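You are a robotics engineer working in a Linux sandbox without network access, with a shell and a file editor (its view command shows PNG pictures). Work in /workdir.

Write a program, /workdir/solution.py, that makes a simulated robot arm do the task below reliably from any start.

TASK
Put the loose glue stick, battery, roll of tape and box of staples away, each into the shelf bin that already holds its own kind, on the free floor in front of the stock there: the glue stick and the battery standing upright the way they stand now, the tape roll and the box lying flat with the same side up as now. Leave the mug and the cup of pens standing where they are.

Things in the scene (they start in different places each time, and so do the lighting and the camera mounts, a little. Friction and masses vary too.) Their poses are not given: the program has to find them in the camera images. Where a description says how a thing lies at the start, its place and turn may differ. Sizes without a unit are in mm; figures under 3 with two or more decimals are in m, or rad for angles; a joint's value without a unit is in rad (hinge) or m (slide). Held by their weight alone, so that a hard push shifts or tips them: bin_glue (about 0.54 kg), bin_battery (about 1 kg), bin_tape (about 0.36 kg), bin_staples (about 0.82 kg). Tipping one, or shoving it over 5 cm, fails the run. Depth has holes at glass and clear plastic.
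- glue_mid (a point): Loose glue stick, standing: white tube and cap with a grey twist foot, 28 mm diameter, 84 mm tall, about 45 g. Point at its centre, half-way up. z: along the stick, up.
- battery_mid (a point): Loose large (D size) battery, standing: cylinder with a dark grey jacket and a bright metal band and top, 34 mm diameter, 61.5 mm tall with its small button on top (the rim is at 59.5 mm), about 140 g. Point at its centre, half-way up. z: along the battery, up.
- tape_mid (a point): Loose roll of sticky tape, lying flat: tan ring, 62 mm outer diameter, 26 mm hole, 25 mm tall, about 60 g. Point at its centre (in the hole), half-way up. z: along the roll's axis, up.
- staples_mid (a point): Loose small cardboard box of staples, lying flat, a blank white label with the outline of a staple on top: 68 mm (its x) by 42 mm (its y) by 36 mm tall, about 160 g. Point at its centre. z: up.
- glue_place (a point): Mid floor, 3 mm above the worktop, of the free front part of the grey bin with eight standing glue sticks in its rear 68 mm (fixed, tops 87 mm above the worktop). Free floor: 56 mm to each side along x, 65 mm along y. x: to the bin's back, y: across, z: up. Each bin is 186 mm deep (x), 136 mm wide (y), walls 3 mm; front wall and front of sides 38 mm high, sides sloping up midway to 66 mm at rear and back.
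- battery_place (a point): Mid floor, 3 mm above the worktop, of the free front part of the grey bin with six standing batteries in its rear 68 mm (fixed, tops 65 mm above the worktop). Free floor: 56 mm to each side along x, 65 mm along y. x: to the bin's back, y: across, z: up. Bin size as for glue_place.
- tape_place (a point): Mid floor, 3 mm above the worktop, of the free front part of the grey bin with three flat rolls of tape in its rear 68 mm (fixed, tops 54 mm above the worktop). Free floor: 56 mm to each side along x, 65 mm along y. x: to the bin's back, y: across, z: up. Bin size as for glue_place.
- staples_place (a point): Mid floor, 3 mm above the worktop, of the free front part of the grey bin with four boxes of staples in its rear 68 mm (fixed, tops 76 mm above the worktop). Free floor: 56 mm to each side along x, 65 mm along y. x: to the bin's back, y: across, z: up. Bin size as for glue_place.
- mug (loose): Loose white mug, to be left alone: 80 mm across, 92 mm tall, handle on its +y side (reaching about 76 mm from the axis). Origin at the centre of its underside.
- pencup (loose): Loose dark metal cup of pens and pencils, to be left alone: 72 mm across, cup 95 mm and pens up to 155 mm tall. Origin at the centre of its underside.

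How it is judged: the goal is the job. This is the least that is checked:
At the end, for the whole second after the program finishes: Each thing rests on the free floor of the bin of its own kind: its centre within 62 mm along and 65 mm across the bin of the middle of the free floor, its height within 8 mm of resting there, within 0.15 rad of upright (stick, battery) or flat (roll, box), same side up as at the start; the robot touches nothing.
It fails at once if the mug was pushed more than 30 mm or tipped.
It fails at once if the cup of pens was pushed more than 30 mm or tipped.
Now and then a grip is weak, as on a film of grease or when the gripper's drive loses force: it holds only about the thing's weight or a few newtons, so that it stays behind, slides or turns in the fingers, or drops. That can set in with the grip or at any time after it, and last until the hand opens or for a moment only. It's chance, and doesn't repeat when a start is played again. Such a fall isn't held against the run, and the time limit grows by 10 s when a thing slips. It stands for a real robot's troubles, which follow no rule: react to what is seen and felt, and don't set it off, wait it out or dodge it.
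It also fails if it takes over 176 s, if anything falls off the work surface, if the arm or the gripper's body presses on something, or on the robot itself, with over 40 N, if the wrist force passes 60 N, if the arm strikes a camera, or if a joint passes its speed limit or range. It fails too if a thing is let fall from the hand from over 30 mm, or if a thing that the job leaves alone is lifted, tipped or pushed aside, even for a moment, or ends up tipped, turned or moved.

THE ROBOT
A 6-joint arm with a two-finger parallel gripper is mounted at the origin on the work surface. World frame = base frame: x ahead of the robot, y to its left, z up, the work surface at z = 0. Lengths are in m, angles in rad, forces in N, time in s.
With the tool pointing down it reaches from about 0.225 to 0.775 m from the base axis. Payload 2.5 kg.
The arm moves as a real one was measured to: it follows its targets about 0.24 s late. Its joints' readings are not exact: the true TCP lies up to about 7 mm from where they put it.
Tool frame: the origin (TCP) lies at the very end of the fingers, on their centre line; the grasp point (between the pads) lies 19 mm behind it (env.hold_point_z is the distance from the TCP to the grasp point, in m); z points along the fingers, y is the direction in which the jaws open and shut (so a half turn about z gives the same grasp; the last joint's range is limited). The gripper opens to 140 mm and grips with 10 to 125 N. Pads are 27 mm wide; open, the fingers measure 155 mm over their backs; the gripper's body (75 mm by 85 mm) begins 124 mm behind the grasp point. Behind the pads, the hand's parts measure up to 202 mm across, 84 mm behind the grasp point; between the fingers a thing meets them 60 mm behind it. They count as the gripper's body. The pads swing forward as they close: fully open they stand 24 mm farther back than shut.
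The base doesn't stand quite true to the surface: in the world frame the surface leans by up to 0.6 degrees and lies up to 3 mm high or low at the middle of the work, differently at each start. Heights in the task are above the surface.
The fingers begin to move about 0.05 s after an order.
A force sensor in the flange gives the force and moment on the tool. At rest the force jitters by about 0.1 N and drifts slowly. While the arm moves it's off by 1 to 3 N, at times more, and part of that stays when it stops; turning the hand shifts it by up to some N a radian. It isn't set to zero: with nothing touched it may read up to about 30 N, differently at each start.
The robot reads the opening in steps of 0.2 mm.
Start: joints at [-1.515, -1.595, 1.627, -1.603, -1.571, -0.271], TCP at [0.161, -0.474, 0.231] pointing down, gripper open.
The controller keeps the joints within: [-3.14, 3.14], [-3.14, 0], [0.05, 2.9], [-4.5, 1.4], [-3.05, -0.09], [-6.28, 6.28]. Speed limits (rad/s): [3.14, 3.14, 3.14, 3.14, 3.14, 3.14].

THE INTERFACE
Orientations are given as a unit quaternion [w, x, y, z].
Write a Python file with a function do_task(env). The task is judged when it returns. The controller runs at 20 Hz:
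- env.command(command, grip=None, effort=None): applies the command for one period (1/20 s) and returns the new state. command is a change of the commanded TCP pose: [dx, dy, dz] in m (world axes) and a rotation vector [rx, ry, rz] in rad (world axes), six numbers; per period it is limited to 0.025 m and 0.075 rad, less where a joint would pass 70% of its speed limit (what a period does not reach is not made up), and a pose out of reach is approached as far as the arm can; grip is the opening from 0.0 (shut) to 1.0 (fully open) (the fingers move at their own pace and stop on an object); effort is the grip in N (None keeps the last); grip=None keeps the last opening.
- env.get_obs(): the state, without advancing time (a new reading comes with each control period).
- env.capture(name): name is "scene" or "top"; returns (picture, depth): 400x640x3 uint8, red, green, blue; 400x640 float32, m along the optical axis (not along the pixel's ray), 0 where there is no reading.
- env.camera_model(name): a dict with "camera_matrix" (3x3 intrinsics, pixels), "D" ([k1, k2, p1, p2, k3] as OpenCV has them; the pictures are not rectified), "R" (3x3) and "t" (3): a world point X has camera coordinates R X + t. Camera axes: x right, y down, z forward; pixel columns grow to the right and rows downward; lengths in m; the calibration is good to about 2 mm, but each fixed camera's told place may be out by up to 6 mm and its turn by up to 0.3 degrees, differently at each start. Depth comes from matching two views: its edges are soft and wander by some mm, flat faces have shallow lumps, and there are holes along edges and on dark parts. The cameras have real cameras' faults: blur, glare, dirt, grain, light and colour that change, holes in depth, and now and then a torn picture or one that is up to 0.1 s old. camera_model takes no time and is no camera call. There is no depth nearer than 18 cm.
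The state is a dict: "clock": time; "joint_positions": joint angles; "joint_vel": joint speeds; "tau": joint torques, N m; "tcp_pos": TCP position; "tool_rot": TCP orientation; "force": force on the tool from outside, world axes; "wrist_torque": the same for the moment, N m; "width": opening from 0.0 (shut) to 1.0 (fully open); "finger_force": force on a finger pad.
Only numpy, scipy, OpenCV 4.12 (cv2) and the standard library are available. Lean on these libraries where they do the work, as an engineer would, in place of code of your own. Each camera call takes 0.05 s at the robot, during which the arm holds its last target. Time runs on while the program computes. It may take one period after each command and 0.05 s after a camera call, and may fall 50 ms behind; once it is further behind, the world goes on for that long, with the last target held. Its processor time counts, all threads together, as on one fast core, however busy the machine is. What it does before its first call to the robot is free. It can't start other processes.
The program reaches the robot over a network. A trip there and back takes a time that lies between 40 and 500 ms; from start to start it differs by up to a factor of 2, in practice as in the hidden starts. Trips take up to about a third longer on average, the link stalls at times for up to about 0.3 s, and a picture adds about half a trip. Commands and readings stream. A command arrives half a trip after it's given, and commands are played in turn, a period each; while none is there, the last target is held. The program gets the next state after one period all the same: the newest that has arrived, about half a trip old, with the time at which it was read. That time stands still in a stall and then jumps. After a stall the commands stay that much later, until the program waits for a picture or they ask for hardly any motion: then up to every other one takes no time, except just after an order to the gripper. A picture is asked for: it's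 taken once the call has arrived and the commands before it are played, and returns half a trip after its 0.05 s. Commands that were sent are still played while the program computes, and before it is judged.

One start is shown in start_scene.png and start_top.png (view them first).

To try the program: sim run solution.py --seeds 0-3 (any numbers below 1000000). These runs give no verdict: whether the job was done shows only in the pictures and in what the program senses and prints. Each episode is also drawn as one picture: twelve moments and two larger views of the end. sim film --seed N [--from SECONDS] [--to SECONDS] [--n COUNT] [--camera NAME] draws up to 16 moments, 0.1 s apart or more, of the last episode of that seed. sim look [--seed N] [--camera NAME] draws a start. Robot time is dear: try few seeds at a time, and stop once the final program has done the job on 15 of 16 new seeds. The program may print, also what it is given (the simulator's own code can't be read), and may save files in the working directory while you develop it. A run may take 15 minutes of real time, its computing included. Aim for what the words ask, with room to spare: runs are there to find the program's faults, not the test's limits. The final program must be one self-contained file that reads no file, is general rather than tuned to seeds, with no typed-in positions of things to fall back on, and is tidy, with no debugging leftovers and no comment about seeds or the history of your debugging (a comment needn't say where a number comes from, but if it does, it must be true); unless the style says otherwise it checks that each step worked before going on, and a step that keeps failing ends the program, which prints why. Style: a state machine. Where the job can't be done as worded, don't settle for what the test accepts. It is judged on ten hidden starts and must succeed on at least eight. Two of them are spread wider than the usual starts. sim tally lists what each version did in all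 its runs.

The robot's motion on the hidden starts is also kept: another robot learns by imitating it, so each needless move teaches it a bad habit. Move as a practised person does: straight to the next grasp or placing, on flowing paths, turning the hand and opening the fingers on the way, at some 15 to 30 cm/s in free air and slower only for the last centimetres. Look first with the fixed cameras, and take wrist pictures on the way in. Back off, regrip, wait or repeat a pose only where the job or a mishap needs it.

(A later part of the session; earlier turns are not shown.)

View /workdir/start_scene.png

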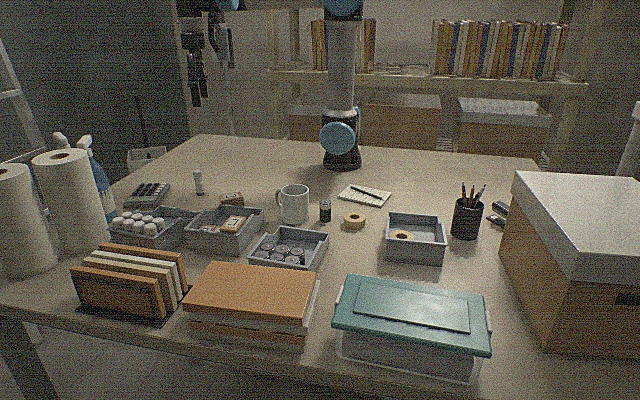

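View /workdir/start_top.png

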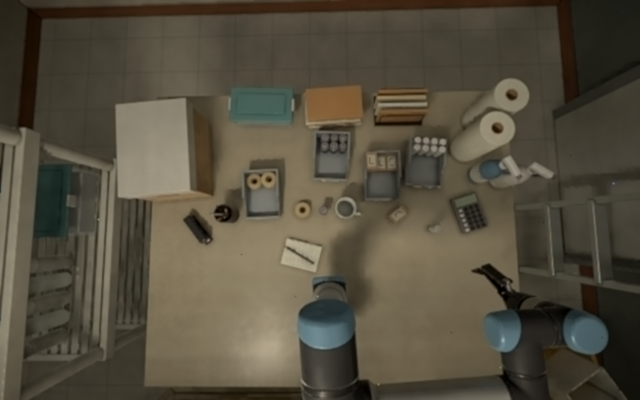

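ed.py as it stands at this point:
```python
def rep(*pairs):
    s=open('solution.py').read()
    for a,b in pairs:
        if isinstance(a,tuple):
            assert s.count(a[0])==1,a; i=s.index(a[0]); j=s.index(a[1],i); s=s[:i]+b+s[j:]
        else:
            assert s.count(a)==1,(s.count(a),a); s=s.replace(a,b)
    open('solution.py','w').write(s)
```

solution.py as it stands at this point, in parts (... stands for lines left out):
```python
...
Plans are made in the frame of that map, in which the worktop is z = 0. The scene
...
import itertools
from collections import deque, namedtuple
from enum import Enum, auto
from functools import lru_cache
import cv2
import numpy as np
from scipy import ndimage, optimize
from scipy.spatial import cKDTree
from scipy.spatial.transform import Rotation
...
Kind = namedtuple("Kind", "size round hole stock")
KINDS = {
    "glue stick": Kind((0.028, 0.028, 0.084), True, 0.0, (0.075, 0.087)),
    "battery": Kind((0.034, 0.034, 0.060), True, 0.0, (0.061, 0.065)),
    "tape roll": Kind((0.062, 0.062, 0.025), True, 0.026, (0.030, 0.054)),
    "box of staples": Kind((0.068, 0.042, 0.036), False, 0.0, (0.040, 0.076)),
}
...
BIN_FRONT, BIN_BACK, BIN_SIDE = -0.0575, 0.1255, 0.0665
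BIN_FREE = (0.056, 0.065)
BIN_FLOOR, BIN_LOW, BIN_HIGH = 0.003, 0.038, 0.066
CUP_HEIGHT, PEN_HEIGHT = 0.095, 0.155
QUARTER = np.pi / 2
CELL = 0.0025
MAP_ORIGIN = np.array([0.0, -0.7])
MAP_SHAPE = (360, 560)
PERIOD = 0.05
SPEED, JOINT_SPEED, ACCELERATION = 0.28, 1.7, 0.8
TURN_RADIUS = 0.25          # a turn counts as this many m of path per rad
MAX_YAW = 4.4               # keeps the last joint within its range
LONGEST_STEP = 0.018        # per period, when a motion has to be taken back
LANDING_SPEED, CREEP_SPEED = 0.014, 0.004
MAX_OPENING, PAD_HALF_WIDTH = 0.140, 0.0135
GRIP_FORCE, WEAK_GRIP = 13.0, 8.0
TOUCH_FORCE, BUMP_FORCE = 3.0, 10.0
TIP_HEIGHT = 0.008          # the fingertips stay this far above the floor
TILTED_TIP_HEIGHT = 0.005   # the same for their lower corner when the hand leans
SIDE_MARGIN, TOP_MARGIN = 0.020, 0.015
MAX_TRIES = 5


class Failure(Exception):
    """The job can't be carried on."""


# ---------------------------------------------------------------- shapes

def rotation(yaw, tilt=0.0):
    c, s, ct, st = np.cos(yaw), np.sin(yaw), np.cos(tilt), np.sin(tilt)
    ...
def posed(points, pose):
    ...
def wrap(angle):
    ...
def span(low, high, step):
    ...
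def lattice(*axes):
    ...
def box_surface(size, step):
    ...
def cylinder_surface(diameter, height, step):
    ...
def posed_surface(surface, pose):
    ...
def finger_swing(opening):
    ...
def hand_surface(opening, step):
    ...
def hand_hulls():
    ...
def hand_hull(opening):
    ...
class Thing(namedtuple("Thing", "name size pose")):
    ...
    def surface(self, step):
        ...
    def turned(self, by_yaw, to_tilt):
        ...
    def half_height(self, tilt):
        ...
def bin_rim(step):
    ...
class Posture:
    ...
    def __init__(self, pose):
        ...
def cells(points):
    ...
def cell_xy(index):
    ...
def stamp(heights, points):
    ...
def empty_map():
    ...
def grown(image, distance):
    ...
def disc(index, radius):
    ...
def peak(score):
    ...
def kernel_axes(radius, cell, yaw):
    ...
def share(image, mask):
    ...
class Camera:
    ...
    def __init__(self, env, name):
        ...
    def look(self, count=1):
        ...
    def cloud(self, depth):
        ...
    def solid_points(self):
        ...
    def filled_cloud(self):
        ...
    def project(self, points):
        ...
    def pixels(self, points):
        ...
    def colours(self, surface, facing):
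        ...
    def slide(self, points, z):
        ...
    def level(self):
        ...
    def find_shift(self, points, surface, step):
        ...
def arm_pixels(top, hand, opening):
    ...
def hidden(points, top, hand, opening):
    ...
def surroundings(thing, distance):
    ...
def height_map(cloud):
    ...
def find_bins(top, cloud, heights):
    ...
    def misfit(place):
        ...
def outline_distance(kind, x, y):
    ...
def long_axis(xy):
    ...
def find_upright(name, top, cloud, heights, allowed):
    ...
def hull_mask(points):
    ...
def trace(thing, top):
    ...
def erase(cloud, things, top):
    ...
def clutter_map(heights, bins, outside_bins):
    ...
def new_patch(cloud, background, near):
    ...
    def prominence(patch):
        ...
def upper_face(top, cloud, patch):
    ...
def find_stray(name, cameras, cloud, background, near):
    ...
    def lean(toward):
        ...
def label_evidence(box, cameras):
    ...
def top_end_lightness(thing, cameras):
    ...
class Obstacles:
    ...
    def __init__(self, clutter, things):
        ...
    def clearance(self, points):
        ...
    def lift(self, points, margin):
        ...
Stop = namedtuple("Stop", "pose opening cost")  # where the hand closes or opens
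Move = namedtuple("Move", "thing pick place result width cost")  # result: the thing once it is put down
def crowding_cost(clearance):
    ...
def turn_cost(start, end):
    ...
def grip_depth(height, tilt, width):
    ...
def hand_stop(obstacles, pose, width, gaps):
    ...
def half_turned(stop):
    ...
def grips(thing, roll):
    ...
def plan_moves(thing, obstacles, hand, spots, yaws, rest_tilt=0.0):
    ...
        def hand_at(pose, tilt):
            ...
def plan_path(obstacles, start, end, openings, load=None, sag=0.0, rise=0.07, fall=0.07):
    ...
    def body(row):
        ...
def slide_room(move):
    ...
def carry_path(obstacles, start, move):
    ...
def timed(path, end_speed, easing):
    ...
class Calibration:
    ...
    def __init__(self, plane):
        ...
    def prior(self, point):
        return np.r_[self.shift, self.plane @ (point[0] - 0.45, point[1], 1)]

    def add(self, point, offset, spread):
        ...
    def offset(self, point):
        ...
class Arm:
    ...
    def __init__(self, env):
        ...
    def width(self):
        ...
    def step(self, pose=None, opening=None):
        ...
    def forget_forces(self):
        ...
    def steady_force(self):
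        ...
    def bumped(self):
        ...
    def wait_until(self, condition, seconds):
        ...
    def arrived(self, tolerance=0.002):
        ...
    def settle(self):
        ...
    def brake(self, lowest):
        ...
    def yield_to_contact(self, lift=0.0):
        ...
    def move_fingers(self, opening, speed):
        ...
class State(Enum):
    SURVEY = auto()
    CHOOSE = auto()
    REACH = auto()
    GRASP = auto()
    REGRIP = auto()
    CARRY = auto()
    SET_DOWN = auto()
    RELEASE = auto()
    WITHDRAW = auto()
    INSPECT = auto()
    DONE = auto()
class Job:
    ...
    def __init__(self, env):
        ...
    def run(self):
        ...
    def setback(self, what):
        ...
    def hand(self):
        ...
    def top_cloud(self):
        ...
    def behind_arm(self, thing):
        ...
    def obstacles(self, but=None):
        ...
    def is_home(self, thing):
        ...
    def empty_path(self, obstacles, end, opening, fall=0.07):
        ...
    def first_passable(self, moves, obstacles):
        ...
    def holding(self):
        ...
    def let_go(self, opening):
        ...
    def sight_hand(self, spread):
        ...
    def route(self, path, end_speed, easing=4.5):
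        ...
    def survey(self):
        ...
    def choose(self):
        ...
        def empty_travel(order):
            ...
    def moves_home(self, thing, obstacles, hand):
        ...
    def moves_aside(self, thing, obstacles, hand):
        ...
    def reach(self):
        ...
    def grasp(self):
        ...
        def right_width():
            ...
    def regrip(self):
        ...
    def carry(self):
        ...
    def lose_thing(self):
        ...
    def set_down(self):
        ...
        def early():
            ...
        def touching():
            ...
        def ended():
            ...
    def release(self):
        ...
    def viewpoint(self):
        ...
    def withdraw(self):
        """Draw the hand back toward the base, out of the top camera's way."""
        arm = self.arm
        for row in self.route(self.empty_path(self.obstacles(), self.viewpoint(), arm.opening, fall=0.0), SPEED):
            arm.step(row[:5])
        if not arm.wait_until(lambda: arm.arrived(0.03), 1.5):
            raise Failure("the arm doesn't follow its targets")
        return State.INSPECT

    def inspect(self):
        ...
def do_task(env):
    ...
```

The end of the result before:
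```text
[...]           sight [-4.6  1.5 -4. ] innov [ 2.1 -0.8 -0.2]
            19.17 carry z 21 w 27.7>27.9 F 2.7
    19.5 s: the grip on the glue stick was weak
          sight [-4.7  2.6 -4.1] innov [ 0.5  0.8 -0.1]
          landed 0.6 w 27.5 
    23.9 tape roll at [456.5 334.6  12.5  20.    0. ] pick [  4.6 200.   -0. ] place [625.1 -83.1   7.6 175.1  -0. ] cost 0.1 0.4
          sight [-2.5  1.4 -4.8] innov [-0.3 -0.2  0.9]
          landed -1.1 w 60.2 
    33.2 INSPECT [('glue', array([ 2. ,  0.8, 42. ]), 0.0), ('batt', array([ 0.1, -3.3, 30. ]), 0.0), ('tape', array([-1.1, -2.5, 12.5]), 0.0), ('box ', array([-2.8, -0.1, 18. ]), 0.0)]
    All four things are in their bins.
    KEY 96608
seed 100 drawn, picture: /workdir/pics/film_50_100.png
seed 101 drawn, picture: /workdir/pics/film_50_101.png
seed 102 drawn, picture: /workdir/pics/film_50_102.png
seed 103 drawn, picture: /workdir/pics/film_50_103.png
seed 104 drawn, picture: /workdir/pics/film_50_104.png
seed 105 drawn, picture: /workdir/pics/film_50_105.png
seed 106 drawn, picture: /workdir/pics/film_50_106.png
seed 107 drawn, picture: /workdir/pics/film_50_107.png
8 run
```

```bash
cd /workdir; cat > v8.py <<'E'
import pickle,glob,itertools,numpy as np,cv2,solution as S
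np.set_printoptions(precision=2,suppress=True,linewidth=200)
class Env:
    def __init__(s,d):
        if 'shots' in d: d=dict(d,obs=d['shots'][0][2],**{c:[x[3] for x in d['shots'] if x[0]==c and x[1]=='survey'] for c in('top','scene')})
        s.d=d; s.i=0
    def get_obs(s): return s.d['obs']
    def camera_model(s,n): return s.d[n+'_m']
    def capture(s,n): s.i+=1; return s.d[n][s.i%len(s.d[n])]
A=[];b=[]
for f in glob.glob('data/s*.pkl')+glob.glob('data/r10?.pkl')+glob.glob('data/r1[4-9].pkl'):
    j=S.Job(Env(pickle.load(open(f,'rb')))); j.survey(); P=j.scene.solid_points(); a=[];c=[]
    for t in j.things.values():
        s=j.scene.find_shift(P,t.surface(.002),.002)
        if s is not None: y=t.pose[1]-j.top.eye[1]; a.append([y*t.size[2]/1.15,y/100]); c.append(s[1])
    A+=list(a-np.mean(a,0)); b+=list(c-np.mean(c))
A=np.array(A);w=np.linalg.lstsq(A,b,rcond=None)[0]; r=np.std(b-A@w); print('height frac, scale %',w,'+-',np.sqrt(np.diag(np.linalg.inv(A.T@A)))*r*1.15,np.std(b)*1e3,r*1e3)
im=np.full((1200,1800,3),255,'u1')
for k,s in enumerate((100,101,104,105)):
    L=pickle.load(open(f'data/r{s}.pkl','rb'))['log']; t=np.array([x[3]['clock'] for x in L]); P=np.array([x[3]['tcp_pos'] for x in L])
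    h=np.r_[0,np.linalg.norm(np.diff(P[:,:2],axis=0),axis=1).cumsum()]; tt=np.arange(0,t[-1],.1); v=np.linalg.norm(np.diff([np.interp(tt,t,p) for p in P.T]),axis=0)/.1
    cv2.polylines(im,[np.int32(np.c_[10+h*400,150+k*300-P[:,2]*400])],0,(200,0,0),2); cv2.polylines(im,[np.int32(np.c_[tt[1:]*50,290+k*300-v*400])],0,(0,0,200),1)
cv2.imwrite('a.png',im)
for s in range(100,108):
    L=pickle.load(open(f'data/r{s}.pkl','rb'))['log']; print(s,'grasp dFz',[round(float(g[-1][3]['force'][2]-g[0][3]['force'][2]),1) for k,g in itertools.groupby(L,lambda x:x[0]) if k=='grasp' for g in [list(g)]])
E
python3 v8.py
```

View /workdir/a.png

```text
height frac, scale % [-0.03 -0.02] +- [0.05 0.26] 2.061578154840201 2.0143719318119238
100 grasp dFz [4.9, 1.6, 1.6, 2.1, 2.1]
101 grasp dFz [3.2, 2.9, 3.5, 5.6]
102 grasp dFz [3.5, 5.8, 3.0, 4.8]
103 grasp dFz [4.2, 1.9, 1.4, 5.8, 2.8]
104 grasp dFz [3.1, 2.2, 3.7, 4.1]
105 grasp dFz [2.2, 6.0, 5.2, 4.7]
106 grasp dFz [5.1, 4.9, 3.0, 2.1]
107 grasp dFz [3.1, 2.2, 1.1, 2.1, 2.8]
```

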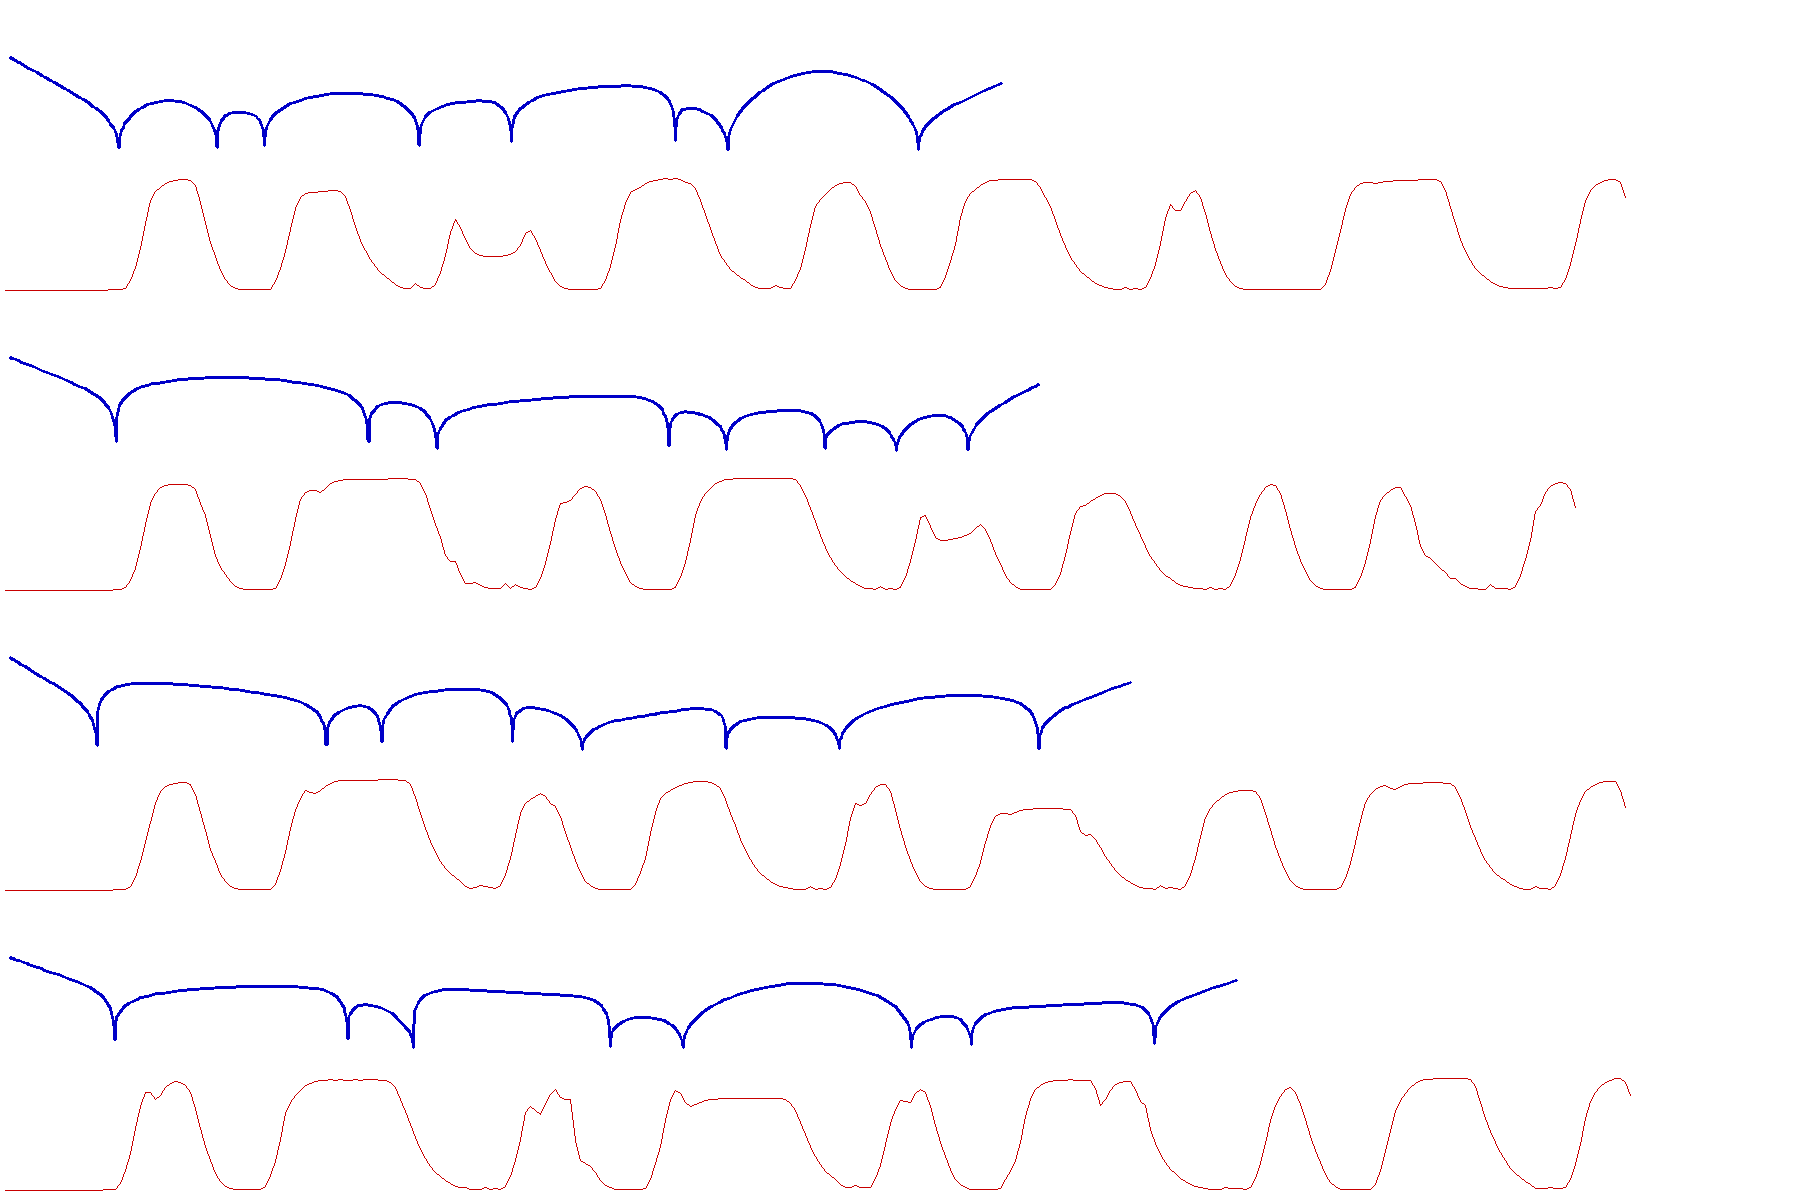

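```bash
cd /workdir; python3 - <<'E'
from ed import rep
rep(('np.r_[self.shift, self.plane','np.r_[self.shift + READING_ERROR @ point[:2], self.plane'),
('MAX_TRIES = 5\n','''MAX_TRIES = 5

# The arm's usual error, as measured with the cameras: its readings are turned a little about the base, and short.
READING_ERROR = np.array([[-0.006, 0.007], [-0.007, -0.006]])
'''),
('''        for row in self.route(self.empty_path(self.obstacles(), self.viewpoint(), arm.opening, fall=0.0), SPEED):
''','''        path = self.empty_path(self.obstacles(), self.viewpoint(), arm.opening, fall=0.0)
        for row in self.route(path, SPEED):
'''))
E
sed -n '1,62p;/^# -* finding things/,/^class State/p' solution.py; awk 'length>120{print FNR}' solution.py
```

```bash
cd /workdir; sim run solution.py --seeds 2000-2007
```

```text
"""Put the loose glue stick, battery, tape roll and box of staples into their bins.

Everything is found by its shape in a height map made from the top camera's depth.
Plans are made in the frame of that map, in which the worktop is z = 0. The scene
camera sees both the worktop and the hand, and ties the map to the robot's readings.

A hand pose is (x, y, z, yaw, tilt): the jaws' axis is always level, and the hand
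leans about it by tilt. Lengths are in m, angles in rad, forces in N.
"""
import itertools
from collections import deque, namedtuple
from enum import Enum, auto
from functools import lru_cache

import cv2
import numpy as np
from scipy import ndimage, optimize
from scipy.spatial import cKDTree
from scipy.spatial.transform import Rotation

# stock: the middling and the greatest height of the stock in the kind's bin
Kind = namedtuple("Kind", "size round hole stock")
KINDS = {
    "glue stick": Kind((0.028, 0.028, 0.084), True, 0.0, (0.075, 0.087)),
    "battery": Kind((0.034, 0.034, 0.060), True, 0.0, (0.061, 0.065)),
    "tape roll": Kind((0.062, 0.062, 0.025), True, 0.026, (0.030, 0.054)),
    "box of staples": Kind((0.068, 0.042, 0.036), False, 0.0, (0.040, 0.076)),
}

# A bin, measured from the middle of its free floor to the middles of its walls
BIN_FRONT, BIN_BACK, BIN_SIDE = -0.0575, 0.1255, 0.0665
BIN_FREE = (0.056, 0.065)
BIN_FLOOR, BIN_LOW, BIN_HIGH = 0.003, 0.038, 0.066
CUP_HEIGHT, PEN_HEIGHT = 0.095, 0.155

QUARTER = np.pi / 2
CELL = 0.0025
MAP_ORIGIN = np.array([0.0, -0.7])
MAP_SHAPE = (360, 560)

PERIOD = 0.05
SPEED, JOINT_SPEED, ACCELERATION = 0.28, 1.7, 0.8
TURN_RADIUS = 0.25          # a turn counts as this many m of path per rad
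MAX_YAW = 4.4               # keeps the last joint within its range
LONGEST_STEP = 0.018        # per period, when a motion has to be taken back
LANDING_SPEED, CREEP_SPEED = 0.014, 0.004
MAX_OPENING, PAD_HALF_WIDTH = 0.140, 0.0135
GRIP_FORCE, WEAK_GRIP = 13.0, 8.0
TOUCH_FORCE, BUMP_FORCE = 3.0, 10.0
TIP_HEIGHT = 0.008          # the fingertips stay this far above the floor
TILTED_TIP_HEIGHT = 0.005   # the same for their lower corner when the hand leans
SIDE_MARGIN, TOP_MARGIN = 0.020, 0.015
MAX_TRIES = 5

# The arm's usual error, as measured with the cameras: its readings are turned a little about the base, and short.
READING_ERROR = np.array([[-0.006, 0.007], [-0.007, -0.006]])


class Failure(Exception):
    """The job can't be carried on."""


# ---------------------------------------------------------------- finding things

def arm_pixels(top, hand, opening):
    """The pixels of the top view that the arm may cover."""
    mask = np.zeros(top.depth.shape, np.uint8)
    spine = Posture(hand).spine
    pixels = top.project(spine).round().astype(int).tolist()
    for i, width in enumerate((0.20, 0.20, 0.21, 0.16, 0.17, 0.17, 0.13 + opening)):
        thickness = width * top.matrix[0, 0] / (top.eye[2] - spine[i:i + 2, 2].mean())
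        cv2.line(mask, pixels[i], pixels[i + 1], 1, int(thickness))
    return mask > 0


def hidden(points, top, hand, opening):
    """Whether the arm may hide any of the points from the top camera."""
    column, row = top.pixels(points)
    return arm_pixels(top, hand, opening)[row, column].any()


def surroundings(thing, distance):
    return thing.pose[:3] + distance * lattice([-1, 0, 1], [-1, 0, 1], [0])


def height_map(cloud):
    """The highest point seen in each cell."""
    dense = cv2.resize(cloud, None, fx=2, fy=2).reshape(-1, 3)
    heights = stamp(empty_map(), dense[dense[:, 2] > 0])
    heights[[0, -1]] = heights[:, [0, -1]] = 0
    return heights


def find_bins(top, cloud, heights):
    """The pose of the middle of each bin's free floor, by the kind of its stock."""
    raised = (heights[::2, ::2] / 0.025).clip(0, 1)
    yaws, scores = span(-0.7, 0.7, 0.05), []
    for yaw in yaws:
        x, y = kernel_axes(0.15, 2 * CELL, yaw)
        outside = np.maximum(np.maximum(BIN_FRONT - x, x - BIN_BACK), np.abs(y) - BIN_SIDE)
        walls = (np.abs(outside) < 0.004) & (x < BIN_FREE[0])
        stock = (outside < 0) & (x > BIN_FREE[0] + 0.005)
        floor = (outside < -0.012) & (x < BIN_FREE[0] - 0.01)
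        scores.append(share(raised, walls) * share(raised, stock) * (1 - share(raised, floor)))
    best, best_yaw = np.max(scores, 0), yaws[np.argmax(scores, 0)]

    ridges = cv2.GaussianBlur(np.nan_to_num(cloud[..., 2]).clip(0, BIN_HIGH), (0, 0), 0.8)
    rim = bin_rim(0.005)
    rim = rim[rim[:, 0] < BIN_FREE[0] - 0.015] * (1, 1, 0.75)

    def misfit(place):
        pixels = top.project(posed(rim, np.r_[place[:2], 0, place[2], 0]))
        return -ndimage.map_coordinates(ridges, pixels.T[::-1], order=1).mean()

    poses, stocks = [], []
    rear = lattice(span(0.064, 0.114, CELL), span(-0.055, 0.055, CELL), [0.0])
    for _ in KINDS:
        score, index = peak(best)
        if score < 0.35:
            return None
        guess = np.r_[cell_xy(2 * index), best_yaw[tuple(index)]]
        simplex = guess + np.vstack([np.zeros(3), np.diag([0.003, 0.003, 0.03])])
        x, y, yaw = optimize.minimize(misfit, guess, method="Nelder-Mead",
                                      options={"initial_simplex": simplex, "xatol": 5e-4}).x
        poses.append(np.array([x, y, 0, yaw, 0]))
        stocks.append(np.percentile(heights[cells(posed(rear, poses[-1]))], (45, 88)))
        cv2.circle(best, index[::-1].tolist(), round(0.11 / (2 * CELL)), 0, -1)
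    cost = [[np.abs(stock - kind.stock).sum() for stock in stocks] for kind in KINDS.values()]
    return {name: poses[i] for name, i in zip(KINDS, optimize.linear_sum_assignment(cost)[1])}


def outline_distance(kind, x, y):
    """How far (x, y) lies outside the outline of an upright thing at the origin."""
    if kind.round:
        return np.hypot(x, y) - kind.size[0] / 2
    return np.maximum(np.abs(x) - kind.size[0] / 2, np.abs(y) - kind.size[1] / 2)


def long_axis(xy):
    x, y = np.linalg.eigh(np.cov(xy.T))[1][:, -1]
    return np.arctan2(y, x)


def find_upright(name, top, cloud, heights, allowed):
    """The best match for a thing standing right side up in the allowed cells, or None."""
    kind = KINDS[name]
    height = kind.size[2]
    column, row, columns, rows = cv2.boundingRect(grown(allowed.astype(np.uint8), CELL))
    corner = np.maximum([row - 25, column - 25], 0)
    window = np.s_[corner[0]:row + rows + 25, corner[1]:column + columns + 25]
    level = np.exp(-0.5 * ((heights[window] - height) / (0.003 + 0.06 * height)) ** 4)
    lower = heights[window] < 0.65 * height
    parts, _ = ndimage.label(~lower)
    part_of_larger = np.bincount(parts.ravel())[parts] * CELL ** 2 > 2.2 * kind.size[0] * kind.size[1]
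    weight = allowed[window] * np.where(part_of_larger & ~lower, 0.65, 1.0)
    matches = []
    for yaw in [0.0] if kind.round else np.arange(0, np.pi, np.pi / 18):
        x, y = kernel_axes(0.06, CELL, yaw)
        outside, radius = outline_distance(kind, x, y), np.hypot(x, y)
        face = (outside < -0.003) & (radius >= 0.62 * kind.hole)
        score = share(level, face) * share(lower, (outside > 0.005) & (outside < 0.012)) ** 2
        if kind.hole:
            score *= share(lower, radius < 0.3 * kind.hole)
        matches.append((*peak(score * weight), yaw))
    score, index, yaw = max(matches, key=lambda match: match[0])
    if score < 0.35:
        return None

    centre = np.r_[cell_xy(index + corner), height / 2]
    upper = top.slide(cloud[np.abs(cloud[..., 2] - height) < height / 2], 0.75 * height)
    for _ in range(3):
        x, y, _ = ((upper - centre) @ rotation(yaw)).T
        own = upper[outline_distance(kind, x, y) < 0.006, :2]
        centre[:2] = own.mean(0)
        yaw = 0.0 if kind.round else long_axis(own)
    return Thing(name, kind.size, np.r_[centre, yaw, 0.0])


def hull_mask(points):
    mask = np.zeros(MAP_SHAPE, np.uint8)
    return cv2.fillConvexPoly(mask, cv2.convexHull(np.int32(cells(points)[::-1]).T.copy()), 1)


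def trace(thing, top):
    """The cells taken by a thing and by the soft edge that trails it in the top view."""
    points = thing.surface(0.004)[:, :3]
    return grown(hull_mask(np.vstack([points, top.slide(points, 0.0)])), 0.005) > 0


def erase(cloud, things, top):
    """The cloud with the bare worktop in place of the things."""
    taken = sum((trace(thing, top) for thing in things), empty_map()) > 0
    return np.where(taken[cells(np.nan_to_num(cloud))][..., None], top.slide(cloud, 0.0), cloud).astype(np.float32)


def clutter_map(heights, bins, outside_bins):
    """What is in the way, with the thin parts that depth wears down (rims, pens, bin walls) made whole."""
    clutter = np.where(cv2.GaussianBlur(heights, (0, 0), 1.0) > 0.0075, heights, np.float32(0))
    tall = (heights > 0.65 * CUP_HEIGHT) & outside_bins
    clutter[tall] = clutter[tall].clip(CUP_HEIGHT)
    radius = np.hypot(*kernel_axes(0.06, CELL, 0))
    cup_like = (heights > 0.4 * CUP_HEIGHT) & (grown(heights, 0.02) < PEN_HEIGHT + 0.015) & outside_bins
    around = share(heights < 0.65 * CUP_HEIGHT, np.abs(radius - 0.052) < 0.005)
    _, pen_cup = peak(share(cup_like, radius < 0.025) * share(tall, radius < 0.038) * around ** 3)
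    clutter = np.maximum(clutter, PEN_HEIGHT * disc(pen_cup, 0.04))
    walls = stamp(empty_map(), np.vstack([posed(bin_rim(CELL / 2), pose) for pose in bins.values()]))
    soft_edges = outside_bins & (grown(walls, CELL) == 0) & (clutter < grown(walls, 0.0125))
    clutter[soft_edges] = 0
    for pose in bins.values():
        clutter[hull_mask(posed(lattice([BIN_FRONT, BIN_FREE[0]], [-BIN_SIDE, BIN_SIDE], [0]), pose)) > 0] = 0
    return np.maximum(clutter, walls)


def new_patch(cloud, background, near):
    """The pixels of what stands out most from the background, nearer things first; None if nothing does."""
    rise = cloud[..., 2] - np.nan_to_num(background[..., 2])
    new = (rise > 0.012) & (cloud[..., 2] > 0.012) & (cloud[..., 2] < 0.18)
    radius = np.hypot(cloud[..., 0], cloud[..., 1])
    new &= (radius > 0.18) & (radius < 0.85) & (cloud[..., 0] > MAP_ORIGIN[0])
    labels, count = ndimage.label(ndimage.binary_opening(new, np.ones((3, 3))))
    patches = (labels == label for label in range(1, count + 1))

    def prominence(patch):
        return rise[patch].clip(0, 0.04).sum() / (0.3 + np.linalg.norm(cloud[patch][:, :2].mean(0) - near[:2]))

    return max((patch for patch in patches if patch.sum() > 30), key=prominence, default=None)


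def upper_face(top, cloud, patch):
    """The (x, y) points of a patch's upper face, the face's height and its slope."""
    points = cloud[patch]
    steepness = ndimage.morphological_gradient(np.nan_to_num(cloud[..., 2]), 3)[patch]
    face = steepness <= max(0.015, np.percentile(steepness, 30))
    terms = np.c_[points[:, :2] - points[face, :2].mean(0), np.ones(len(points))]
    plane = optimize.least_squares(lambda p: terms[face] @ p - points[face, 2],
                                   [0, 0, np.median(points[face, 2])], loss="cauchy", f_scale=0.003).x
    own = points[:, 2] > terms @ plane - 0.013
    return top.slide(points[own], (terms @ plane)[own, None] - 0.006)[:, :2], plane[2], plane[:2]


def find_stray(name, cameras, cloud, background, near):
    """A thing in whatever pose it has come to rest, or None if it isn't seen."""
    patch = new_patch(cloud, background, near)
    if patch is None:
        return None
    outline, level, slope = upper_face(cameras[0], cloud, patch)
    floor = np.median(np.nan_to_num(background[patch][:, 2])).clip(0)
    yaw = long_axis(outline)
    breadth, length = np.sqrt(12 * np.linalg.eigvalsh(np.cov(outline.T)))

    def lean(toward):
        angle = -np.arctan(slope @ (np.cos(toward), np.sin(toward)))
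        return angle if abs(angle) > 0.25 else 0.0

    kind = KINDS[name]
    size = long, wide, high = kind.size
    if kind.hole:
        if breadth < 0.034:
            yaw, tilt = yaw + QUARTER, QUARTER
        else:
            yaw = np.arctan2(-slope[1], -slope[0])
            tilt = lean(yaw)
    elif kind.round:
        standing = length < 1.45 * breadth and level - floor > (high + wide) / 2
        tilt = 0.0 if standing else QUARTER + lean(yaw)
    elif length < (long + wide) / 2 < level - floor:
        edge = np.radians(cv2.minAreaRect(np.float32(outline))[2])
        yaw, tilt = min((edge, edge + QUARTER), key=lambda a: np.std(outline @ (np.cos(a), np.sin(a)))), QUARTER
    elif abs(lean(yaw)) > abs(lean(yaw + QUARTER)):
        tilt = lean(yaw)
    else:
        size, yaw = (wide, long, high), yaw + QUARTER
        tilt = lean(yaw) or (QUARTER if level - floor > (wide + high) / 2 else 0.0)

    on_side = abs(tilt) > 1.0
    thickness = size[0] if on_side else size[2]
    z = max(level - thickness / 2, thickness / 2)
    if tilt in (0.0, QUARTER) and abs(level - floor - thickness) < 0.008:
        z = floor + thickness / 2
    thing = Thing(name, size, np.r_[outline.mean(0), z, yaw, tilt])
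    reverse = thing.turned(np.pi, np.pi - tilt)
    if not kind.round:
        likely = [thing, reverse] if on_side else [thing]
        if thickness == long:
            unlikely = [thing.turned(QUARTER, tilt), thing.turned(-QUARTER, tilt)]
        else:
            unlikely = [thing.turned(0, 0.0) if on_side else reverse]
        options = likely + unlikely
        scores = [label_evidence(box, cameras) + 0.04 * (i < len(likely)) for i, box in enumerate(options)]
        return options[np.argmax(scores)]
    return reverse if on_side and not kind.hole and top_end_lightness(thing, cameras) < 0 else thing


def label_evidence(box, cameras):
    """Positive if the box's supposed top looks like the label, negative if like cardboard, 0 if unseen.

    The cardboard is clearly redder than the worktop in the same light; the white label is not.
    """
    xs, ys = (span(-0.3 * side, 0.3 * side, 0.002) for side in box.size[:2])
    face = posed_surface(lattice(xs, ys, [box.size[2] / 2], [0], [0], [1]), box.pose)
    worktop = lattice(span(0.2, 0.6, 0.02), span(-0.4, 0.4, 0.02), [0], [0], [0], [1])
    evidence = []
    for camera in cameras:
        label, table = (np.log(c[:, 2] / c[:, 0]) for c in (camera.colours(s, 0.25) for s in (face, worktop)))
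        if np.isfinite(label).mean() > 0.3:
            evidence.append(np.nanmedian(label) - np.nanmedian(table) + 0.025)
    return np.mean(evidence) if evidence else 0.0


def top_end_lightness(thing, cameras):
    """How much lighter a lying cylinder's supposed top is than its foot. The cap and the metal band are light."""
    surface = thing.surface(0.002)
    along = (surface[:, :3] - thing.pose[:3]) @ rotation(*thing.pose[3:])[:, 2] / (thing.size[2] / 2)
    total = 0.0
    for camera in cameras:
        light = camera.colours(surface, 0.7).mean(1)
        head, foot = (light[np.isfinite(light) & (np.abs(along - end) < 0.2)] for end in (0.75, -0.75))
        if min(len(head), len(foot)) > 10:
            total += np.log(head.mean() / foot.mean())
    return total


# ---------------------------------------------------------------- planning

class Obstacles:
    """A height map grown sideways by a range of margins."""

    def __init__(self, clutter, things):
        heights = clutter.copy()
        for thing in things:
            stamp(heights, thing.surface(0.002))
        self.layers = [np.where(heights > 0, heights + np.float32(0.005), np.float32(-1))]
        for i in range(round(SIDE_MARGIN / CELL)):
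            shape = cv2.MORPH_RECT if i % 2 else cv2.MORPH_CROSS
            self.layers.append(cv2.dilate(self.layers[-1], cv2.getStructuringElement(shape, (3, 3))))

    def clearance(self, points):
        """The level distance from the points to the nearest obstacle, up to just over SIDE_MARGIN."""
        for count in range(len(self.layers), 0, -1):
            points = points[self.layers[count - 1][cells(points)] > points[:, 2]]
            if not len(points):
                return count * CELL
        return 0.0

    def lift(self, points, margin):
        """How far the points must rise to pass over all that is within the margin of them."""
        return (self.layers[round(min(margin, SIDE_MARGIN) / CELL)][cells(points)] - points[:, 2]).max()


Stop = namedtuple("Stop", "pose opening cost")  # where the hand closes or opens
Move = namedtuple("Move", "thing pick place result width cost")  # result: the thing once it is put down


def crowding_cost(clearance):
    return 6.0 * max(0.0, 1 - clearance / SIDE_MARGIN) ** 2


def turn_cost(start, end):
    return 0.35 * abs(wrap(end[3] - start[3]))


def grip_depth(height, tilt, width):
    """How far the TCP may reach past a centre that lies at this height above the floor."""
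    room = height - (TILTED_TIP_HEIGHT + PAD_HALF_WIDTH * abs(np.sin(tilt)) if abs(tilt) > 0.2 else TIP_HEIGHT)
    return min(0.017, room / np.cos(tilt) + finger_swing(width)[1])


def hand_stop(obstacles, pose, width, gaps):
    """The hand about a thing, with the best of the finger gaps {gap: cost}; None if it won't fit."""
    best = None
    for gap, cost in gaps.items():
        if best and best.cost <= cost:
            break
        stroke = span(width / 2, width / 2 + gap, CELL)
        swept = lattice(span(-PAD_HALF_WIDTH, PAD_HALF_WIDTH, CELL), np.r_[-stroke, stroke], [finger_swing(width)[1]])
        clearance = obstacles.clearance(posed(np.vstack([hand_hull(width + 2 * gap), swept]), pose))
        if clearance > 0 and (not best or cost + crowding_cost(clearance) < best.cost):
            best = Stop(pose, width + 2 * gap, cost + crowding_cost(clearance))
    return best if best and Posture(pose).headroom > 0.12 else None


def half_turned(stop):
    return stop._replace(pose=np.r_[stop.pose[:3], stop.pose[3] + np.pi, -stop.pose[4]])


def grips(thing, roll):
    """The ways to grip a thing, as (thing described anew, hand's yaw to it, width, offset along the pads)."""
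    (x, y, z), tilt = thing.size, thing.pose[4]
    if abs(np.sin(tilt)) > 0.1:
        if roll:
            return [(thing, 0.0, y, 0.0)]
        return [(thing, twist, width, offset) for twist, width in ((0.0, y), (QUARTER, z))
                for offset in (0.0, -0.011, 0.011)]
    if KINDS[thing.name].round:
        return [(thing.turned(yaw, tilt), 0.0, y, 0.0) for yaw in np.arange(0, np.pi, np.pi / 18)]
    return [(thing, 0.0, y, 0.0), (thing.turned(QUARTER, tilt)._replace(size=(y, x, z)), 0.0, x, 0.0)]


def plan_moves(thing, obstacles, hand, spots, yaws, rest_tilt=0.0):
    """The ways to bring a thing to rest on one of the spots (x, y, floor height, cost), best first.

    A fallen thing is rolled about the jaws' axis: the hand takes it leaning one way and
    puts it down leaning the other.
    """
    moves, places = [], {}
    roll = thing.pose[4] - rest_tilt
    leans = [a for a in span(-1.05, 1.05, 0.175) if abs(a - roll) < 1.06] if roll else [0.0]
    for (held, twist, width, offset), lean in itertools.product(grips(thing, roll), leans):
        rest_height = held.half_height(rest_tilt)
        depth = min(grip_depth(min(held.half_height(held.pose[4]), held.pose[2]), lean, width),
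                    grip_depth(rest_height, lean - roll, width))

        def hand_at(pose, tilt):
            yaw = pose[3] + twist
            return np.r_[pose[:3] + rotation(yaw, tilt) @ (offset, 0, -depth), yaw, tilt]

        pick = hand_stop(obstacles, hand_at(held.pose, lean), width, {0.015: 0.0, 0.011: 0.8, 0.007: 2.5})
        if not pick:
            continue
        if (width, offset, lean) not in places:
            options = places[width, offset, lean] = []
            for (x, y, floor, cost), yaw in itertools.product(spots, yaws):
                result = held._replace(pose=np.array([x, y, floor + rest_height, yaw, rest_tilt]))
                place = hand_stop(obstacles, hand_at(result.pose, lean - roll), width, {0.009: 0.0, 0.006: 0.8})
                room = place and obstacles.clearance(result.surface(0.008))
                if room:
                    options.append((place, result, cost + crowding_cost(room)))
        awkwardness = (lean ** 2 + (lean - roll) ** 2 + (width > held.size[0])
                       + 50 * abs(offset) + 300 * max(0.0, -depth))
        for place, result, cost in places[width, offset, lean]:
            cost += awkwardness + pick.cost + place.cost + turn_cost(pick.pose, place.pose)
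            for a, b in ((pick, place), (half_turned(pick), half_turned(place))):
                moves.append(Move(held, a, b, result, width, cost + turn_cost(hand, a.pose)))
    return sorted(moves, key=lambda move: move.cost)


def plan_path(obstacles, start, end, openings, load=None, sag=0.0, rise=0.07, fall=0.07):
    """Rows of (pose, opening) along the shortest arch from start to end over the obstacles, or None.

    The arch leaves and arrives vertically over at least rise and fall (0: in any direction).
    load holds the points of a carried thing, in the hand's frame; it may hang lower by sag.
    """
    yaw = start[3] + wrap(end[3] - start[3])
    end = np.r_[end[:3], yaw if abs(yaw) < MAX_YAW else wrap(yaw), end[4]]
    distance = np.linalg.norm(end[:2] - start[:2])
    corner, t = min(0.45, 0.09 / max(distance, 0.01)), np.linspace(0, 1, 13)
    s = np.r_[corner * t ** 2, span(corner, 1 - corner, 0.015 / max(distance, 0.1))[1:-1],
              1 - corner * t[::-1] ** 2]
    path = np.c_[start + s[:, None] * (end - start), np.interp(s, (0.2, 0.8), openings)]

    radius, hump = np.hypot(path[:, 0], path[:, 1]), 4 * s * (1 - s)
    bulge = 0.04 * path[:, :2] * (hump / radius)[:, None]
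    for _ in range(5):  # swing wide where the straight way would fold the arm too far
        headroom = np.array([Posture(row[:5]).headroom for row in path])
        if headroom[1:-1].min() > 0:
            break
        path[:, :2] += bulge
    ceiling = path[:, 2] + np.r_[headroom[1], headroom[1:]]

    def body(row):
        hull = hand_hull(row[5])
        return posed(hull if load is None else np.vstack([hull, load - sag * rotation(*row[3:5])[2]]), row[:5])

    length = distance + 0.05 * np.abs(end[3:] - start[3:]).sum()
    margins = np.minimum(0.5 * obstacles.clearance(body(path[0])) + 0.3 * length * s,
                         0.5 * obstacles.clearance(body(path[-1])) + 0.3 * length * (1 - s))
    floor = np.array([row[2] + obstacles.lift(body(row), m) for row, m in zip(path, margins)]) + TOP_MARGIN
    floor[[0, -1]] = -1

    rounding = np.r_[0.05 * (1 - t) ** 2, np.zeros(len(s) - len(t))]
    extra = np.r_[0:0.1:0.01, 0.1:0.26:0.02]
    arches = lattice(rise + extra if rise else [0], fall + extra if fall else [0], np.r_[0:0.2:0.02])
    z = path[:, 2] + arches @ [1 - s, s, hump] - bool(rise) * rounding - bool(fall) * rounding[::-1]
    cost = np.hypot(np.diff(z), distance * np.diff(s)).sum(1) + z[:, 0] + z[:, -1]
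    cost += 100 * (floor - z).max(1).clip(0) + 1000 * (z - ceiling).max(1).clip(0)
    path[:, 2] = z[cost.argmin()]
    if (path[:, 2] < floor - TOP_MARGIN).any() or (path[:, 2] > ceiling + 0.01).any():
        return None
    return np.vstack([np.r_[start, openings[0]], path, np.r_[end, openings[1]]])


def slide_room(move):
    """How far the thing can slide down the fingers before it leaves them."""
    return ((move.thing.surface(0.007)[:, :3] - move.pick.pose[:3]) @ rotation(*move.pick.pose[3:])[:, 2]).max()


def carry_path(obstacles, start, move):
    """The path with the thing in the hand, high enough for it to hang from the very fingertips."""
    thing, pick = move.thing, move.pick.pose
    load, slide = (thing.surface(0.007)[:, :3] - pick[:3]) @ rotation(*pick[3:]), slide_room(move)
    end = move.place.pose + (0, 0, 0.005 if thing.pose[4] else 0.0005, 0, 0)
    return plan_path(obstacles, start, end, (move.width,) * 2, load,
                     sag=slide - 0.008, rise=max(0.06, 0.04 + slide), fall=0.05 + slide)


def timed(path, end_speed, easing):
    """The path resampled at one row per period: brisk in free air, slow at its ends.

    Near the end the speed is end_speed plus easing times the distance left.
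    """
    weights = np.array([1, 1, 1, TURN_RADIUS, TURN_RADIUS, 0])
    joint_steps = np.abs(wrap(np.diff([Posture(row[:5]).angles for row in path], axis=0))).max(1)
    steps = np.maximum(np.linalg.norm(np.diff(path, axis=0) * weights, axis=1), joint_steps * SPEED / JOINT_SPEED)
    knots = np.r_[0, steps.cumsum()]
    s = span(0, max(knots[-1], 0.002), 0.0005)
    left = s[-1] - s
    speed = np.minimum.reduce([np.sqrt(0.01 ** 2 + 2 * ACCELERATION * np.minimum(s, left)),
                               0.05 + 5 * s, end_speed + easing * left, np.full(len(s), SPEED)])
    times = np.r_[0, (2 * np.diff(s) / (speed[1:] + speed[:-1])).cumsum()]
    ticks = np.interp(span(0, times[-1], PERIOD), times, s)[1:]
    return np.column_stack([np.interp(ticks, knots, column) for column in path.T])


# ---------------------------------------------------------------- the robot

class Calibration:
    """The offset from a place in the map to the robot's reading with the TCP there."""

    def __init__(self, plane):
        self.shift, self.plane = np.zeros(2), plane
        self.places, self.errors, self.variances = [], [], []

    def prior(self, point):
        return np.r_[self.shift + READING_ERROR @ point[:2], self.plane @ (point[0] - 0.45, point[1], 1)]

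    def add(self, point, offset, spread):
        self.places.append(point)
        self.errors.append(offset - self.prior(point))
        self.variances.append(spread ** 2)

    def offset(self, point):
        """Gaussian-process regression over the sightings: the errors change slowly across the worktop."""
        if not self.places:
            return self.prior(point)
        places = np.vstack([self.places, point])
        apart = np.linalg.norm(places[:, None] - places, axis=2)
        covariance = 0.004 ** 2 * np.exp(-0.5 * (apart / 0.9) ** 2)
        weights = np.linalg.solve(covariance[:-1, :-1] + np.diag(self.variances), covariance[-1, :-1])
        return self.prior(point) + weights @ self.errors


class Arm:
    """Streams poses to the robot, in the frame of its own readings, and keeps what it feels."""

    def __init__(self, env):
        self.env = env
        self.state = env.get_obs()
        x_axis = Rotation.from_quat(self.state["tool_rot"], scalar_first=True).as_matrix()[:, 0]
        self.target = np.r_[self.state["tcp_pos"], np.arctan2(x_axis[1], x_axis[0]), 0.0]
        self.velocity = np.zeros(5)
        self.opening = self.width
        self.forces = deque([self.state["force"]] * 12, maxlen=12)

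    @property
    def width(self):
        return self.state["width"] * MAX_OPENING

    def step(self, pose=None, opening=None):
        pose = self.target if pose is None else pose
        self.opening = self.opening if opening is None else opening
        turn = Rotation.from_matrix(rotation(*pose[3:]) @ rotation(*self.target[3:]).T).as_rotvec()
        self.velocity, self.target = pose - self.target, pose
        self.state = self.env.command(np.r_[self.velocity[:3], turn], self.opening / MAX_OPENING, GRIP_FORCE)
        self.forces.append(self.state["force"])

    def forget_forces(self):
        self.forces.extend([self.state["force"]] * self.forces.maxlen)

    def steady_force(self):
        return np.median(self.forces, axis=0)

    def bumped(self):
        return np.linalg.norm(self.state["force"] - self.steady_force()) > BUMP_FORCE

    def wait_until(self, condition, seconds):
        for _ in range(round(seconds / PERIOD)):
            if condition():
                return True
            self.step()
        return condition()

    def arrived(self, tolerance=0.002):
        return np.linalg.norm(self.state["tcp_pos"] - self.target[:3]) < tolerance

    def settle(self):
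        """Hold still until the force readings are those of the hand at rest."""
        for _ in range(self.forces.maxlen):
            self.step()
        self.forget_forces()

    def brake(self, lowest):
        """Come to a stop, taking back any descent that was ordered below the height lowest."""
        velocity = self.velocity
        for fraction in (0.8, 0.6, 0.4, 0.2, 0.0):
            pose = self.target + fraction * velocity
            pose[2] = max(pose[2], min(lowest, self.target[2] + LONGEST_STEP))
            self.step(pose)

    def yield_to_contact(self, lift=0.0):
        """Take back the motion that was ordered beyond where a contact was felt."""
        pose = np.r_[self.state["tcp_pos"] + (0, 0, lift), self.target[3:]]
        count = 1 + int(np.linalg.norm(pose - self.target) / LONGEST_STEP)
        for between in np.linspace(self.target, pose, count + 1)[1:]:
            self.step(between)

    def move_fingers(self, opening, speed):
        count = 1 + int(abs(opening - self.opening) / (speed * PERIOD))
        for between in np.linspace(self.opening, opening, count + 1)[1:]:
            self.step(opening=between)


# ---------------------------------------------------------------- the state machine

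class State(Enum):
```

```text
seed 2000: ran (33.07 s, 0.9 s of it while the program computed)
  peaks (forces smoothed over 0.04 s; joint_speed as a share of its limit): {'wrist_N': 15.7, 'joint_speed': 0.26}
  printed:
    5.2 s: the grip on the tape roll was weak
    All four things are in their bins.
seed 2001: ran (31.5 s, 0.95 s of it while the program computed)
  peaks (forces smoothed over 0.04 s; joint_speed as a share of its limit): {'wrist_N': 18.44, 'joint_speed': 0.26}
  printed:
    All four things are in their bins.
seed 2002: ran (32.48 s, 0.92 s of it while the program computed)
  peaks (forces smoothed over 0.04 s; joint_speed as a share of its limit): {'wrist_N': 23.33, 'joint_speed': 0.37}
  printed:
    All four things are in their bins.
seed 2003: ran (32.82 s, 0.93 s of it while the program computed)
  peaks (forces smoothed over 0.04 s; joint_speed as a share of its limit): {'wrist_N': 21.75, 'joint_speed': 0.31}
  printed:
    All four things are in their bins.
seed 2004: ran (32.84 s, 0.84 s of it while the program computed)
  peaks (forces smoothed over 0.04 s; joint_speed as a share of its limit): {'wrist_N': 16.47, 'joint_speed': 0.29}
  printed:
    19.5 s: the grip on the tape roll was weak
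    All four things are in their bins.
seed 2005: ran (38.1 s, 0.97 s of it while the program computed)
  peaks (forces smoothed over 0.04 s; joint_speed as a share of its limit): {'wrist_N': 25.57, 'joint_speed': 0.23}
  printed:
    11.6 s: the grip on the glue stick was weak
    24.0 s: the tape roll was not felt to land
    All four things are in their bins.
seed 2006: ran (31.79 s, 0.89 s of it while the program computed)
  peaks (forces smoothed over 0.04 s; joint_speed as a share of its limit): {'wrist_N': 24.59, 'joint_speed': 0.35}
  printed:
    All four things are in their bins.
seed 2007: ran (34.63 s, 1.05 s of it while the program computed)
  peaks (forces smoothed over 0.04 s; joint_speed as a share of its limit): {'wrist_N': 19.31, 'joint_speed': 0.26}
  printed:
    All four things are in their bins.
seed 2000 drawn, picture: /workdir/pics/film_58_2000.png
seed 2001 drawn, picture: /workdir/pics/film_58_2001.png
seed 2002 drawn, picture: /workdir/pics/film_58_2002.png
seed 2003 drawn, picture: /workdir/pics/film_58_2003.png
seed 2004 drawn, picture: /workdir/pics/film_58_2004.png
seed 2005 drawn, picture: /workdir/pics/film_58_2005.png
seed 2006 drawn, picture: /workdir/pics/film_58_2006.png
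seed 2007 drawn, picture: /workdir/pics/film_58_2007.png
8 run
```

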